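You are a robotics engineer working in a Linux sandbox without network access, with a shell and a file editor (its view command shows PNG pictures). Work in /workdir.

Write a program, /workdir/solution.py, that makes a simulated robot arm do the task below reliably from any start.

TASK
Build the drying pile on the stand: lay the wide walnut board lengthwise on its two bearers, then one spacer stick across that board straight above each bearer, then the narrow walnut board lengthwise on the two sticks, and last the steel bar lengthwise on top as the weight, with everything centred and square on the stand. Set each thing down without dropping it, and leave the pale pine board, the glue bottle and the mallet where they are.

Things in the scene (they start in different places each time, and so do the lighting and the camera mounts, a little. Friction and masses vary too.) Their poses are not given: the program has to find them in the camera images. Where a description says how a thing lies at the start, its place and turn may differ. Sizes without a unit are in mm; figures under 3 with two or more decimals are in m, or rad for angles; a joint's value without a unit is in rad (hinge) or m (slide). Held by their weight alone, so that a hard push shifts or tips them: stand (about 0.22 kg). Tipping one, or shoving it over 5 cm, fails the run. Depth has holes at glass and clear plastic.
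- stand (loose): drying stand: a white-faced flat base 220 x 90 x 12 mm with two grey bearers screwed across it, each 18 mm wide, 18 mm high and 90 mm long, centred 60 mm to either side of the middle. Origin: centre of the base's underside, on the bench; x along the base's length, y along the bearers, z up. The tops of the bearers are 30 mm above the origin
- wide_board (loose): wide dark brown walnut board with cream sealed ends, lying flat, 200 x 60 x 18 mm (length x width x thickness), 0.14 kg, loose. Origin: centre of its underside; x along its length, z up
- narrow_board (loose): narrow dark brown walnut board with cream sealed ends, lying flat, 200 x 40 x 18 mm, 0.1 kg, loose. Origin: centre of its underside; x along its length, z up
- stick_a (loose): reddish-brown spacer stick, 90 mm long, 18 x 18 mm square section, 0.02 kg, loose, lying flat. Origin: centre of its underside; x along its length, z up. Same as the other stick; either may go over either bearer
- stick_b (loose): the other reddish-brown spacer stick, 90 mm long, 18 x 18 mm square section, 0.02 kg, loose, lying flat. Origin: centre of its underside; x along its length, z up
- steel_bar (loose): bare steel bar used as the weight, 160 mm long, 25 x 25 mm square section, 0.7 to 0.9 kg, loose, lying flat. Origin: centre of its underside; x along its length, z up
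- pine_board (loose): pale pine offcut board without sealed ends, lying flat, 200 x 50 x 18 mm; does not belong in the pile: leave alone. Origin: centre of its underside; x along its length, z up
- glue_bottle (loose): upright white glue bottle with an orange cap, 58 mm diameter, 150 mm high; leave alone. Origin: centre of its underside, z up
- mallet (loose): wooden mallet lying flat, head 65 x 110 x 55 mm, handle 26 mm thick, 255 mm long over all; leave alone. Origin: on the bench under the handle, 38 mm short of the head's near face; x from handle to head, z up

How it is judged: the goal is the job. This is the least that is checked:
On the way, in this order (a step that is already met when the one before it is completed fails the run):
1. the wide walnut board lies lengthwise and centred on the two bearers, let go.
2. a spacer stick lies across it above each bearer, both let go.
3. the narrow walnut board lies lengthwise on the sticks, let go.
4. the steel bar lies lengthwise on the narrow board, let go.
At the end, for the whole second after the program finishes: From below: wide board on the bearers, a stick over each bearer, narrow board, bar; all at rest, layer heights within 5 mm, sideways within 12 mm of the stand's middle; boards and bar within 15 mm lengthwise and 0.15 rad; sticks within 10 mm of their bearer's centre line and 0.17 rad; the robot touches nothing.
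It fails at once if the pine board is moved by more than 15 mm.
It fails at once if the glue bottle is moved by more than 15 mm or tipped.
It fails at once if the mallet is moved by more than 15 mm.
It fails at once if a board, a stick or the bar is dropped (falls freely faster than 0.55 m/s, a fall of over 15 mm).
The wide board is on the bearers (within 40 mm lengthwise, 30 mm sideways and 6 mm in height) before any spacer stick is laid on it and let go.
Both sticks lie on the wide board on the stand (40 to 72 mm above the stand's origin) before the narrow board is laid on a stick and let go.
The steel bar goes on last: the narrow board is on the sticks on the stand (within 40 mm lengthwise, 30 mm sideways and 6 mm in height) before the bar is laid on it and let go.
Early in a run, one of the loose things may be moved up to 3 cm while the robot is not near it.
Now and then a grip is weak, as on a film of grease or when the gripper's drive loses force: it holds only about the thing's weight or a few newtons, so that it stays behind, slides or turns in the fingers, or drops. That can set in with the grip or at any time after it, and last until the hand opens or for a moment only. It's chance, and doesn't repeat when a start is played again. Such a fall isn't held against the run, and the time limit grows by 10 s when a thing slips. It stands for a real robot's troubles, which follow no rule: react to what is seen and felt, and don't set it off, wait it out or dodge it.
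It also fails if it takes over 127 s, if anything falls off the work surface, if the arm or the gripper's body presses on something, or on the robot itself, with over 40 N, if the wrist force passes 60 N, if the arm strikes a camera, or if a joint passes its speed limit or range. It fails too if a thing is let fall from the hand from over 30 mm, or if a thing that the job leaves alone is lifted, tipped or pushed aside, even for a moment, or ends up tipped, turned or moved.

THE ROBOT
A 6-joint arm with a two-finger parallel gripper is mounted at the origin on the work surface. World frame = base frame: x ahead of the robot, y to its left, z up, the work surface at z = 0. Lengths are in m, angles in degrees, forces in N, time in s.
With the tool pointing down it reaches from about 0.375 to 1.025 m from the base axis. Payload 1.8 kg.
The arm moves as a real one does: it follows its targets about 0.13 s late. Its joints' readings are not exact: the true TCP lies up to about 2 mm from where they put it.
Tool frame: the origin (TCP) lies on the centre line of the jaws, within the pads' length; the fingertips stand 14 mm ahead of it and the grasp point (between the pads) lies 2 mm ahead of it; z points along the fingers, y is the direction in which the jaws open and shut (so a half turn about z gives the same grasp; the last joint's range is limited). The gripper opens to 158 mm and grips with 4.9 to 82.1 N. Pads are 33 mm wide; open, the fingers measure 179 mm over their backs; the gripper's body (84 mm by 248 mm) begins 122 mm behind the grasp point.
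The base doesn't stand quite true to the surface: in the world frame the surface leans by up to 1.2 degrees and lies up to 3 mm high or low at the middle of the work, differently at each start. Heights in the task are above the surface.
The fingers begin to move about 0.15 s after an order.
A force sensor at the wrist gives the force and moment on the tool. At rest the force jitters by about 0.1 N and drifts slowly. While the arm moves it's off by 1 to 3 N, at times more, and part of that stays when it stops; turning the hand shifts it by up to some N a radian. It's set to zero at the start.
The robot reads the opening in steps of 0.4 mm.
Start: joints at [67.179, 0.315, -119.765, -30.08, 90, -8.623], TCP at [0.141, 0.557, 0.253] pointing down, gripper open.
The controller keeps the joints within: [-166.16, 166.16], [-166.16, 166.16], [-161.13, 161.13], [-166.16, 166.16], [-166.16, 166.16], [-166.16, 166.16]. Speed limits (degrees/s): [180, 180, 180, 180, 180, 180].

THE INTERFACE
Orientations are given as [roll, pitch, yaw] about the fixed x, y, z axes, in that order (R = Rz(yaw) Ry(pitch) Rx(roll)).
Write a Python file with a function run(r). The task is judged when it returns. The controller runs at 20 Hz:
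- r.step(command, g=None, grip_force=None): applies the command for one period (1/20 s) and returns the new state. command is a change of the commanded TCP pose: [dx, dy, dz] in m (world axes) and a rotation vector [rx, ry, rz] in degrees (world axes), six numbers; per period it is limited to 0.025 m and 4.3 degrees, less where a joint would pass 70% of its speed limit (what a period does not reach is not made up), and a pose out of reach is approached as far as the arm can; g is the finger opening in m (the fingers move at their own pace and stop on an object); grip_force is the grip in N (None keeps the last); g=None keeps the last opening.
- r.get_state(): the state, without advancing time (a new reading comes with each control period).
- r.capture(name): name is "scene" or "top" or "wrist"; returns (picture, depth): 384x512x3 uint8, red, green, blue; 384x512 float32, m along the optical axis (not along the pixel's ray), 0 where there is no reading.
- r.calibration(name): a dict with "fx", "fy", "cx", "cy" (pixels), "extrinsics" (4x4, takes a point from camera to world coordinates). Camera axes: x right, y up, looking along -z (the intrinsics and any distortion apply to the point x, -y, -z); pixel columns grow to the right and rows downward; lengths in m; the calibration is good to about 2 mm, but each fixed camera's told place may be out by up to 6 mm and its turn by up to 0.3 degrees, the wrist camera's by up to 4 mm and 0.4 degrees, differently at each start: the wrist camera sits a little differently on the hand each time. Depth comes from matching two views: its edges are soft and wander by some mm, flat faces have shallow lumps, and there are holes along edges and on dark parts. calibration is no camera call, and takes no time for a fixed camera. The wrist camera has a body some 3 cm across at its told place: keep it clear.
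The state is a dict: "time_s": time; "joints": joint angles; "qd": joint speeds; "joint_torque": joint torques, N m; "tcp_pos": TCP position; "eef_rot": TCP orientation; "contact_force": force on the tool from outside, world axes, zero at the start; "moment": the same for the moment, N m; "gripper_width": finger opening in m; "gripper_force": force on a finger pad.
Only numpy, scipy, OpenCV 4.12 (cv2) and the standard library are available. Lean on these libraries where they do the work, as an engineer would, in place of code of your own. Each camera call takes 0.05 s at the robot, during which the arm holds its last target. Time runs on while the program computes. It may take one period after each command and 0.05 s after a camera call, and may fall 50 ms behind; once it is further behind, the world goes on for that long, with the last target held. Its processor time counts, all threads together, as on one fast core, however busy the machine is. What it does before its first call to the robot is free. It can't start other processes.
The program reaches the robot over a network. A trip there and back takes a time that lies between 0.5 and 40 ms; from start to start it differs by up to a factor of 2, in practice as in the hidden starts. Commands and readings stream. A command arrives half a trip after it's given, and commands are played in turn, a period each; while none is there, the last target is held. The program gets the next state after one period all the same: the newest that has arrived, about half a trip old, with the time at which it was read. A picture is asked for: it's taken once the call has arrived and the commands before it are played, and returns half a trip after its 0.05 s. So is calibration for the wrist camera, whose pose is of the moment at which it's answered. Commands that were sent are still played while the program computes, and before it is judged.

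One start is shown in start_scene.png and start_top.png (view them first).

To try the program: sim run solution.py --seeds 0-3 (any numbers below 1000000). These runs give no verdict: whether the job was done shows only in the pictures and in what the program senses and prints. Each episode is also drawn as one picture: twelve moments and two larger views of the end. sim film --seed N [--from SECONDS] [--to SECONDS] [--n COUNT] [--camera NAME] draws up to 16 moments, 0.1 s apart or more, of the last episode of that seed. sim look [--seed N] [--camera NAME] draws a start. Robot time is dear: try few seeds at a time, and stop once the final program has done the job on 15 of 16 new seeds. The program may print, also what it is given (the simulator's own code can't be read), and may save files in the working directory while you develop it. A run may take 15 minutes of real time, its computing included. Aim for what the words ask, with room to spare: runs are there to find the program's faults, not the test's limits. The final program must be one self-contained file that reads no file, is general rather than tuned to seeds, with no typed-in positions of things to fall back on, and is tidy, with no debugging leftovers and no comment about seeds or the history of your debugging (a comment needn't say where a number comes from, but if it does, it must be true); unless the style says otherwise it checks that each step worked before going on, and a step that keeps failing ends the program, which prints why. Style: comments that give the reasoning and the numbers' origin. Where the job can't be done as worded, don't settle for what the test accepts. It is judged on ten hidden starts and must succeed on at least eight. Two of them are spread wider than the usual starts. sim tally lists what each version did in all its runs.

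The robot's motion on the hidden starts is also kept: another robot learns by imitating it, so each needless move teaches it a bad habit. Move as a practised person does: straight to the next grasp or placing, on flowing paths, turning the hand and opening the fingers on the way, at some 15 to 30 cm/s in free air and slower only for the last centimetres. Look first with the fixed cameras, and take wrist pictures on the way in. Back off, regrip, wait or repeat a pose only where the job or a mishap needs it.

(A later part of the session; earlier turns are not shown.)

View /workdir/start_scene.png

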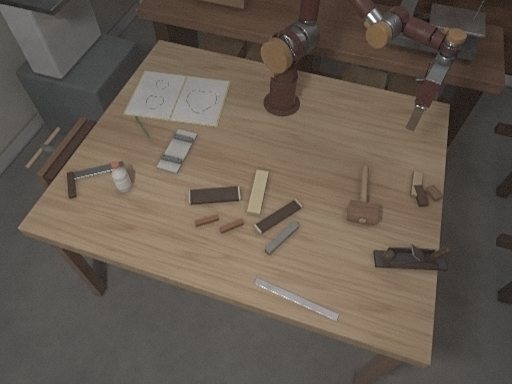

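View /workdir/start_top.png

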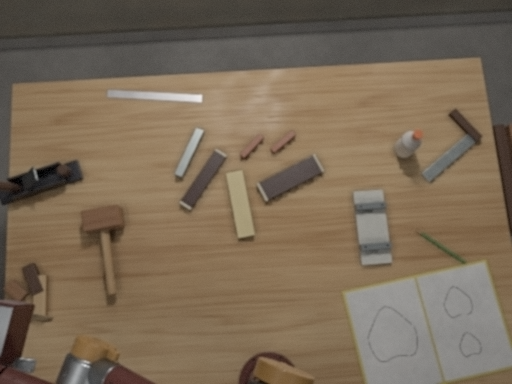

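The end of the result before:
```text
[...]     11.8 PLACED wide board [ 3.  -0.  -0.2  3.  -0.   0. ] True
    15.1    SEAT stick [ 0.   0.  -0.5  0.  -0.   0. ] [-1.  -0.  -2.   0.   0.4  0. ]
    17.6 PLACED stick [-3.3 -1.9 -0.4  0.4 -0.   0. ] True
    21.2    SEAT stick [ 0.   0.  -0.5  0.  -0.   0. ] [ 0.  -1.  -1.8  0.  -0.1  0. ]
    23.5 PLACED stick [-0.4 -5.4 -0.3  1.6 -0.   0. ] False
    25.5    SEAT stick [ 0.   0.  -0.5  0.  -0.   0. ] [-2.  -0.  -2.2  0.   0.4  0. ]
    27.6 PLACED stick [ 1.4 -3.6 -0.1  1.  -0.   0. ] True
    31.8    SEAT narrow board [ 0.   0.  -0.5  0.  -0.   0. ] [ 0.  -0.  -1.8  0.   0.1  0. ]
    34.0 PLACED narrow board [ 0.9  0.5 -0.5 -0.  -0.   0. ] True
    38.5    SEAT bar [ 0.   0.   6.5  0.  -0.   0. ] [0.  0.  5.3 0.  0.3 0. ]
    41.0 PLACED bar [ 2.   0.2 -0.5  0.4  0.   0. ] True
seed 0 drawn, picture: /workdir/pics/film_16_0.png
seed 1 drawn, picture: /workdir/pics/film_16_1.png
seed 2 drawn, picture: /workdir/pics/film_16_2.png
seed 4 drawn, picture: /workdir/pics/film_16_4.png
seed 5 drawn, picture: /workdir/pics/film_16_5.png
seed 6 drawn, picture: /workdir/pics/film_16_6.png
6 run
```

```bash
cd /workdir; cat > t3.py <<'E'
import pickle,sys,numpy as np,solution as S
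np.set_printoptions(precision=1,suppress=True,linewidth=170)
mm=lambda T:(lambda q:np.r_[q[:3]*1e3,np.degrees(q[3:])])(S.coordinates(T))
for n in sys.argv[1:]:
    log,caps,views,ev=pickle.load(open('logs/%s.pkl'%n,'rb'));print(n,ev[0])
    T=np.array([l[3]['time_s'] for l in log]);P=np.array([l[3]['tcp_pos'] for l in log])
    ref=views[-1][5]
    for i,(t,im,dep,cam,hand,st,parts) in enumerate(views):
        if S.distance(hand,ref)>.17: continue
        v=S.View(im,dep,caps['wrist_cal'],cam);v.hand=hand
        k=np.searchsorted(T,t-1e-6)-1;vel=(P[k]-P[k-1])/.05
        o=''
        for kind,g in (('stand',ref),('wide board',ref@S.pose(z=.036))):
            A=S.locate(v,kind,g,.045,12);o+='%-22s'%(None if A is None else mm(np.linalg.solve(g,A))[[0,1,3]])
        print('  %2d %.1f'%(i,t),o,'hand',mm(np.linalg.solve(ref,hand))[:4],'vel',(vel@ref[:3,:3]*100).round(),'trip %.3f'%(t-T[k]-.05),'held' if log[k][1]==0 else '')
E
python3 t3.py 16923761 16941707 16954321 17000103 16992573 16919209; python3 show.py 17000103 1 2 3 4 >/dev/null
```

View /workdir/pics/a.png

```text
16923761 0.2 mount [-3.9 -3. ]
   1 6.5 [-4. -1. -0.]         None                   hand [ -67.  150.  100. -167.] vel [ -1. -25.   3.] trip 0.025 held
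   2 7.1 [-6.1  1.6  4. ]      None                   hand [ -63.1   41.8   89.8 -178.1] vel [  0. -16.  -4.] trip 0.025 held
   3 9.6 [-4.  -3.   0.4]      [-6.  -3.   1.6]       hand [-85.6 -12.5 102.5 167.1] vel [-6. -4.  5.] trip 0.025 
   4 10.6 [-4.4 -2.6 -0.6]      [-6.9 -2.5  1.6]       hand [-148.1  -58.6   92.6  103.9] vel [-5. -4. -4.] trip 0.025 
   5 12.7 [-4.  -1.  -0.4]      [-5.  -1.   1.4]       hand [-94.  -30.5  94.9  92.1] vel [17. 10.  1.] trip 0.025 held
   6 14.9 [-4. -0. -0.]         [-4.   0.   1.4]       hand [-66.9   0.8 116.4  93.5] vel [-4.  7. 10.] trip 0.025 
   8 18.7 [-1.  1. -0.]         [-4.1  0.7  2. ]       hand [ 32.4  19.1 107.1  95.6] vel [13. -9. -2.] trip 0.025 held
   9 20.9 [-1. -1. -0.]         [-4.   0.1  1.6]       hand [ 61.7 -13.3 116.7  96. ] vel [ 3. -8.  7.] trip 0.025 
  10 21.5 [ 1.  -0.   0.4]      [-4.  -0.   1.6]       hand [ 62.8 -33.7 132.3 104.3] vel [-4.  7.  4.] trip 0.025 
  11 22.9 [ 0.  1. -0.]         [-3.   0.8  2.4]       hand [51.6 -2.1 55.1 90.2] vel [-0.  0.  0.] trip 0.025 held
  12 24.9 [-0. -0. -0.]         [-4.  -0.2  1.6]       hand [ 64.  -12.5 117.1  96. ] vel [ 3. -8.  7.] trip 0.025 
  14 29.5 None                  [-4.  -3.   1.6]       hand [  19.7  -33.1  115.6 -175.8] vel [-6. 16. -3.] trip 0.025 held
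  15 31.7 None                  [-3.9 -6.5  1.8]       hand [  -1.8   -7.2  129.8 -178.4] vel [-3. -7.  9.] trip 0.025 
  16 32.5 None                  None                   hand [ -38.1 -158.3   98.8 -152.4] vel [ -4. -15. -13.] trip 0.025 
  17 34.9 None                  None                   hand [  -4.3  -37.7  126.7 -174.1] vel [ 3. 16.  1.] trip 0.025 held
  18 37.3 None                  None                   hand [  2.5   0.4 165.  179.9] vel [-1.  0.  6.] trip 0.025 
16941707 0.2 mount [-3.1  1.3]
   1 5.8 [4.  1.2 2.4]         None                   hand [-41.1 141.8  94.9  18.3] vel [  7. -23.  -1.] trip 0.025 held
   2 6.4 [ 4.  -1.  -0.4]      None                   hand [-10.2  43.4  83.6   3.4] vel [  5. -16.  -4.] trip 0.017 held
   3 8.6 [5. 0. 0.]            [5.8 3.4 2.4]          hand [  3.    8.2 100.7   1.3] vel [-1.  1. 19.] trip 0.025 
   5 12.5 [ 3.  -2.   0.6]      [4.  0.3 2.6]          hand [-50.6  25.7 102.6 -81.8] vel [ -5. -10.  -3.] trip 0.025 held
   6 14.7 [ 2.  -3.   0.4]      [5.  0.4 2.4]          hand [-52.9  11.3 117.  -85.1] vel [ 3. 11.  6.] trip 0.017 
   7 15.3 [ 2.  -3.   0.4]      [4.  1.2 2. ]          hand [-42.3  38.  130.8 -77.2] vel [-1. -5.  3.] trip 0.025 
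   8 16.6 [ 3. -3.  0.]         [ 4.1 -0.7  2.6]       hand [-52.1   3.3  54.9 -89.8] vel [ 0.  0. -0.] trip 0.017 held
   9 18.7 [ 3.  -3.   0.4]      [4.  0.2 2.4]          hand [-56.1  10.9 117.9 -83.7] vel [ 3. 10.  6.] trip 0.025 
  11 23.6 None                  [5.6 5.4 3. ]          hand [ 61.7  29.3 103.3  84.1] vel [  0. -15.  -3.] trip 0.025 held
  12 26.3 [3. 1. 0.]            [10.8  3.8  3.6]       hand [ 55.    5.  112.5  88. ] vel [-5.  4. 14.] trip 0.017 
  13 27.1 [ 2.  0. -1.]         [11.8  2.8  3. ]       hand [-25.5  11.7 137.1  86.8] vel [-18.  -6.  -2.] trip 0.025 
  14 28.4 [1. 0. 0.]            [11.8  2.8  3. ]       hand [-48.8  -0.3  56.   92.1] vel [-0.  0. -0.] trip 0.017 held
  15 30.3 [0. 0. 0.]            [10.8  2.8  3.4]       hand [-63.    7.5 118.3  86.1] vel [-3.  3. 11.] trip 0.025 
  17 33.8 None                  [10.9  1.7  3. ]       hand [-33.3  22.8 116.2   5.6] vel [ 13. -11.  -2.] trip 0.025 held
  18 36.0 None                  [10.9  1.8  3.4]       hand [  0.9   8.  128.9   0.5] vel [ 1.  5. 14.] trip 0.017 
  20 40.6 None                  None                   hand [  1.2  38.7 129.2   3.5] vel [  1. -20.   1.] trip 0.017 held
  21 43.0 None                  [11.   0.8  3. ]       hand [ -1.4  -1.1 167.5   0. ] vel [-0.  0.  5.] trip 0.025 
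16954321 0.2 mount [-4.8 -2.3]
   1 6.1 [ 5.  -0.   0.4]      None                   hand [  14.8 -122.1  100.4 -132.8] vel [-1. 16. -0.] trip 0.033 held
   2 6.8 [3.  2.  0.6]         None                   hand [   6.4  -28.5   85.1 -168.3] vel [-2. 12. -3.] trip 0.025 held
   3 9.0 [ 2.  -0.   0.4]      [ 4.  -2.   0.4]       hand [  4.5  -7.4  95.5 179.3] vel [-3.  0. 18.] trip 0.033 
   5 13.1 [5. 3. 1.]            [6.  1.  0.4]          hand [ 46.6 -51.5 103.5  98.5] vel [ 8. 13. -3.] trip 0.025 held
   6 15.4 [4. 1. 1.]            [ 5.  -1.   0.6]       hand [ 56.4 -27.8 114.4  92.1] vel [-5. -8. 11.] trip 0.033 
   7 16.3 [6.  4.  0.6]         [7.  2.  0.4]          hand [ 43.4 -29.1 141.9  94.4] vel [ 9. 18. -2.] trip 0.033 
   8 17.5 [5.  4.  0.4]         [6. 3. 1.]             hand [59.4 -2.  54.1 90.1] vel [ 0.  0. -0.] trip 0.025 held
   9 19.5 [3. 1. 1.]            [ 5.  -0.   0.6]       hand [ 59.8 -11.9 114.2  92.8] vel [-5. -8. 11.] trip 0.033 
  11 24.0 [3.  2.  0.4]         [ 6. -1. -0.]          hand [-63.1 -41.2 105.4  97.1] vel [ 3. 17. -1.] trip 0.025 held
  12 26.2 [-0. -0. -0.]         [ 7. -2. -0.]          hand [-54.9  -8.1 110.2  91. ] vel [-1. -0. 16.] trip 0.033 
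  18 36.4 None                  [5.  1.  0.4]          hand [ -4.5 -37.5 120.7 175.2] vel [ 0. 17. -1.] trip 0.033 held
  19 38.6 None                  None                   hand [ -2.   -7.1 129.6 176.6] vel [-3. -6.  8.] trip 0.033 
  20 39.4 [ 1. -1. -0.]         [ 3.  -3.   0.4]       hand [ -58.7 -127.4  101.5  143.3] vel [ -7. -13. -11.] trip 0.025 
  21 41.8 None                  None                   hand [-10.6 -32.  122.7 172.6] vel [ 6. 13.  1.] trip 0.033 held
  22 44.2 None                  None                   hand [  -1.2   -0.9  165.9 -180. ] vel [-1.  1.  6.] trip 0.033 
17000103 0.2 mount [-1.3 -2.8]
   1 7.0 [ 4.  -6.   0.4]      None                   hand [  32.7 -131.9   97.9  -14.7] vel [-8. 24. -1.] trip 0.025 held
   2 7.6 [ 0.2  3.  -4.6]      None                   hand [  3.2 -29.8  84.8  -2.1] vel [-5. 17. -3.] trip 0.033 held
   3 9.6 [ 3.  -6.   0.4]      [ 3.3  4.8 -4. ]       hand [ 2.6 -5.5 96.2 -3.6] vel [ 5. -4. 17.] trip 0.033 
   4 10.4 [ 3.  -4.  -0.4]      [ 2.5  6.8 -4. ]       hand [ 18.6 -22.5 124.2  -3.8] vel [-7. 18.  4.] trip 0.025 
   5 11.9 None                  [-1.7  4.1 -4. ]       hand [-1.5  4.2 53.6 -3.4] vel [-1. -0. 14.] trip 0.025 held
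   6 12.7 [ 3.  -3.  -0.4]      [-1.8  3.1 -3.6]       hand [  0.6  -6.  115.8  -0.1] vel [ 2.  1. 18.] trip 0.033 
   7 12.9 [ 3.  -3.  -0.4]      [-1.7  4.1 -4. ]       hand [  0.9  -5.6 123.1  -1.1] vel [0. 0. 0.] trip 0.025 
   8 14.5 None                  None                   hand [-6.   1.3 53.3 -3.1] vel [-1. -0. 14.] trip 0.025 held
   9 14.6 None                  None                   hand [-4.6  1.4 64.9 -1.6] vel [ 2.  1. 28.] trip 0.033 held
  10 14.7 None                  None                   hand [-2.6 -1.  65.3 -0.8] vel [ 4. -5.  4.] trip 0.025 held
  11 16.7 [ 2. -5.  0.]         [ 5.  -3.  -0.4]       hand [  4.4 -10.5  95.2  -0.1] vel [ 5. -4. 17.] trip 0.025 
  13 21.8 [ 0. -2.  0.]         [ 2.   0.  -0.4]       hand [-29.6 -33.8 107.4  82.1] vel [-10.  12.  -2.] trip 0.025 held
  14 23.9 [-1.  -2.  -0.4]      [ 2.   0.  -0.4]       hand [-58.9 -10.4 113.3  90.2] vel [ 3. -2. 15.] trip 0.025 
  16 29.2 None                  [ 2.   2.  -0.4]       hand [ 73.9 -40.1 102.2  87.9] vel [-11.  16.  -4.] trip 0.025 held
  17 31.3 [0. 0. 0.]            [ 4.   1.  -0.4]       hand [ 56.1  -9.1 108.4  89.2] vel [ 0. -2. 15.] trip 0.025 
  19 38.4 None                  [ 7.  -1.  -0.4]       hand [ 10.1 -38.  115.8   0.7] vel [-7. 18. -1.] trip 0.033 held
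  20 40.4 None                  None                   hand [  1.   -2.  127.9   0.3] vel [ 4.  1. 15.] trip 0.025 
  22 44.0 None                  None                   hand [ 24.5 -15.3 128.8   0.2] vel [-18.   7.  -1.] trip 0.033 held
  23 46.3 None                  None                   hand [ -3.   -0.4 166.1   0. ] vel [0. 0. 6.] trip 0.025 
16992573 0.2 mount [-2.1 -2.8]
   3 8.9 None                  None                   hand [113.2 -76.9 102.  -25.5] vel [-20.  13.   1.] trip 0.017 held
   4 9.2 [ 7.1 -3.   2. ]      None                   hand [ 66.5 -45.5 102.2 -15. ] vel [-18.  12.  -1.] trip 0.017 held
   5 9.6 None                  None                   hand [ 17.4 -12.8  91.2  -3.9] vel [-12.   9.  -5.] trip 0.017 held
   6 11.8 [ 5.  -1.   0.6]      [ 8.1 -1.4  3.6]       hand [10.1  0.6 97.7  4.3] vel [ 7.  2. 17.] trip 0.017 
   7 12.6 None                  [13.   0.9  4. ]       hand [160.2  42.7  95.8  27.5] vel [ 15.   5. -11.] trip 0.017 
   8 15.1 [5.  2.  0.6]         [7.9 1.6 3.6]          hand [92.  18.2 99.7 76.5] vel [-11.  -4.  -1.] trip 0.017 held
   9 17.5 [6.  2.  0.6]         [7.9 1.6 4. ]          hand [ 71.7   6.9 116.1  84.6] vel [5. 6. 5.] trip 0.017 
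  11 21.2 [ 2.   1.  -0.4]      [8.  0.6 3. ]          hand [-27.5  17.3 109.   83.8] vel [-14.  -6.  -3.] trip 0.025 held
  12 23.5 [1. 1. 0.]            [8.  0.6 3. ]          hand [-49.8   7.3 116.3  87.6] vel [ 6.  7. 10.] trip 0.017 
  13 24.3 [2.  1.  0.4]         [7.  0.5 3. ]          hand [-35.6  22.6 138.8  85.9] vel [-11. -12.  -1.] trip 0.017 
  14 25.5 [0. 0. 0.]            [8.  0.6 3.4]          hand [-51.2   2.7  56.   91.1] vel [ 0. -0.  0.] trip 0.017 held
  15 27.5 [0. 0. 0.]            [7.  0.5 3. ]          hand [-53.2  10.1 116.8  86.8] vel [ 6.  7. 10.] trip 0.017 
  17 31.8 None                  [ 7.1 -1.5  4. ]       hand [ 18.5  36.1 122.1   3.3] vel [-10. -16.  -2.] trip 0.017 held
  18 34.0 None                  [ 8.2 -2.5  3.4]       hand [  2.6  -4.  128.3  -0.6] vel [ 5. -5. 13.] trip 0.017 
  20 38.5 None                  None                   hand [ 20.6 -25.6 133.   -3.9] vel [-10.  13.  -0.] trip 0.017 held
  21 41.0 None                  [ 7.1 -1.5  3.4]       hand [ -1.2   1.  166.6   0. ] vel [ 0. -0.  5.] trip 0.017 
16919209 0.2 mount [-1.3 -1.7]
   1 6.5 [-3.  2.  1.]         None                   hand [ -16.7 -126.2  100.1  168.5] vel [ 5. 25. -1.] trip 0.025 held
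   2 7.0 [-3.  5.  1.]         None                   hand [ -0.3 -27.2  92.8 176.8] vel [ 3. 17. -3.] trip 0.033 held
   3 9.2 [-4.   3.   0.6]      [-4.  -0.   0.6]       hand [ -1.4  -6.4 102.8 176.7] vel [-3. -5. 12.] trip 0.033 
   5 13.0 [-3.  4.  1.]         [-3.  2.  1.]          hand [-71.3 -36.3 107.8  92. ] vel [ 5. 18. -2.] trip 0.025 held
   6 15.3 [-4.   5.   0.6]      [-3.  3.  1.]          hand [-61.   -8.7 118.9  96.4] vel [ 1. -8.  6.] trip 0.025 
   8 20.3 None                  [-2.  -1.   1.4]       hand [ 42.6 -32.2 105.7 -93.8] vel [ 7. 16. -2.] trip 0.033 held
   9 22.4 [-0. -0. -0.]         [-2.  -3.   0.6]       hand [ 61.   -1.5 112.4 -90.2] vel [ 1. -2. 15.] trip 0.033 
  11 28.2 None                  [-3. -0.  1.]          hand [  14.6  -41.4  115.4 -175. ] vel [-7. 18. -1.] trip 0.025 held
  12 30.4 None                  [-4.  -0.   1.4]       hand [  -2.6   -4.6  132.7 -177.5] vel [-4. -5.  9.] trip 0.025 
  14 34.7 None                  None                   hand [ -20.2  -33.6  129.4 -169.8] vel [ 9. 11. -0.] trip 0.033 held
  15 37.2 None                  None                   hand [  0.8  -0.2 166.4 179.9] vel [-0.  0.  6.] trip 0.033
```

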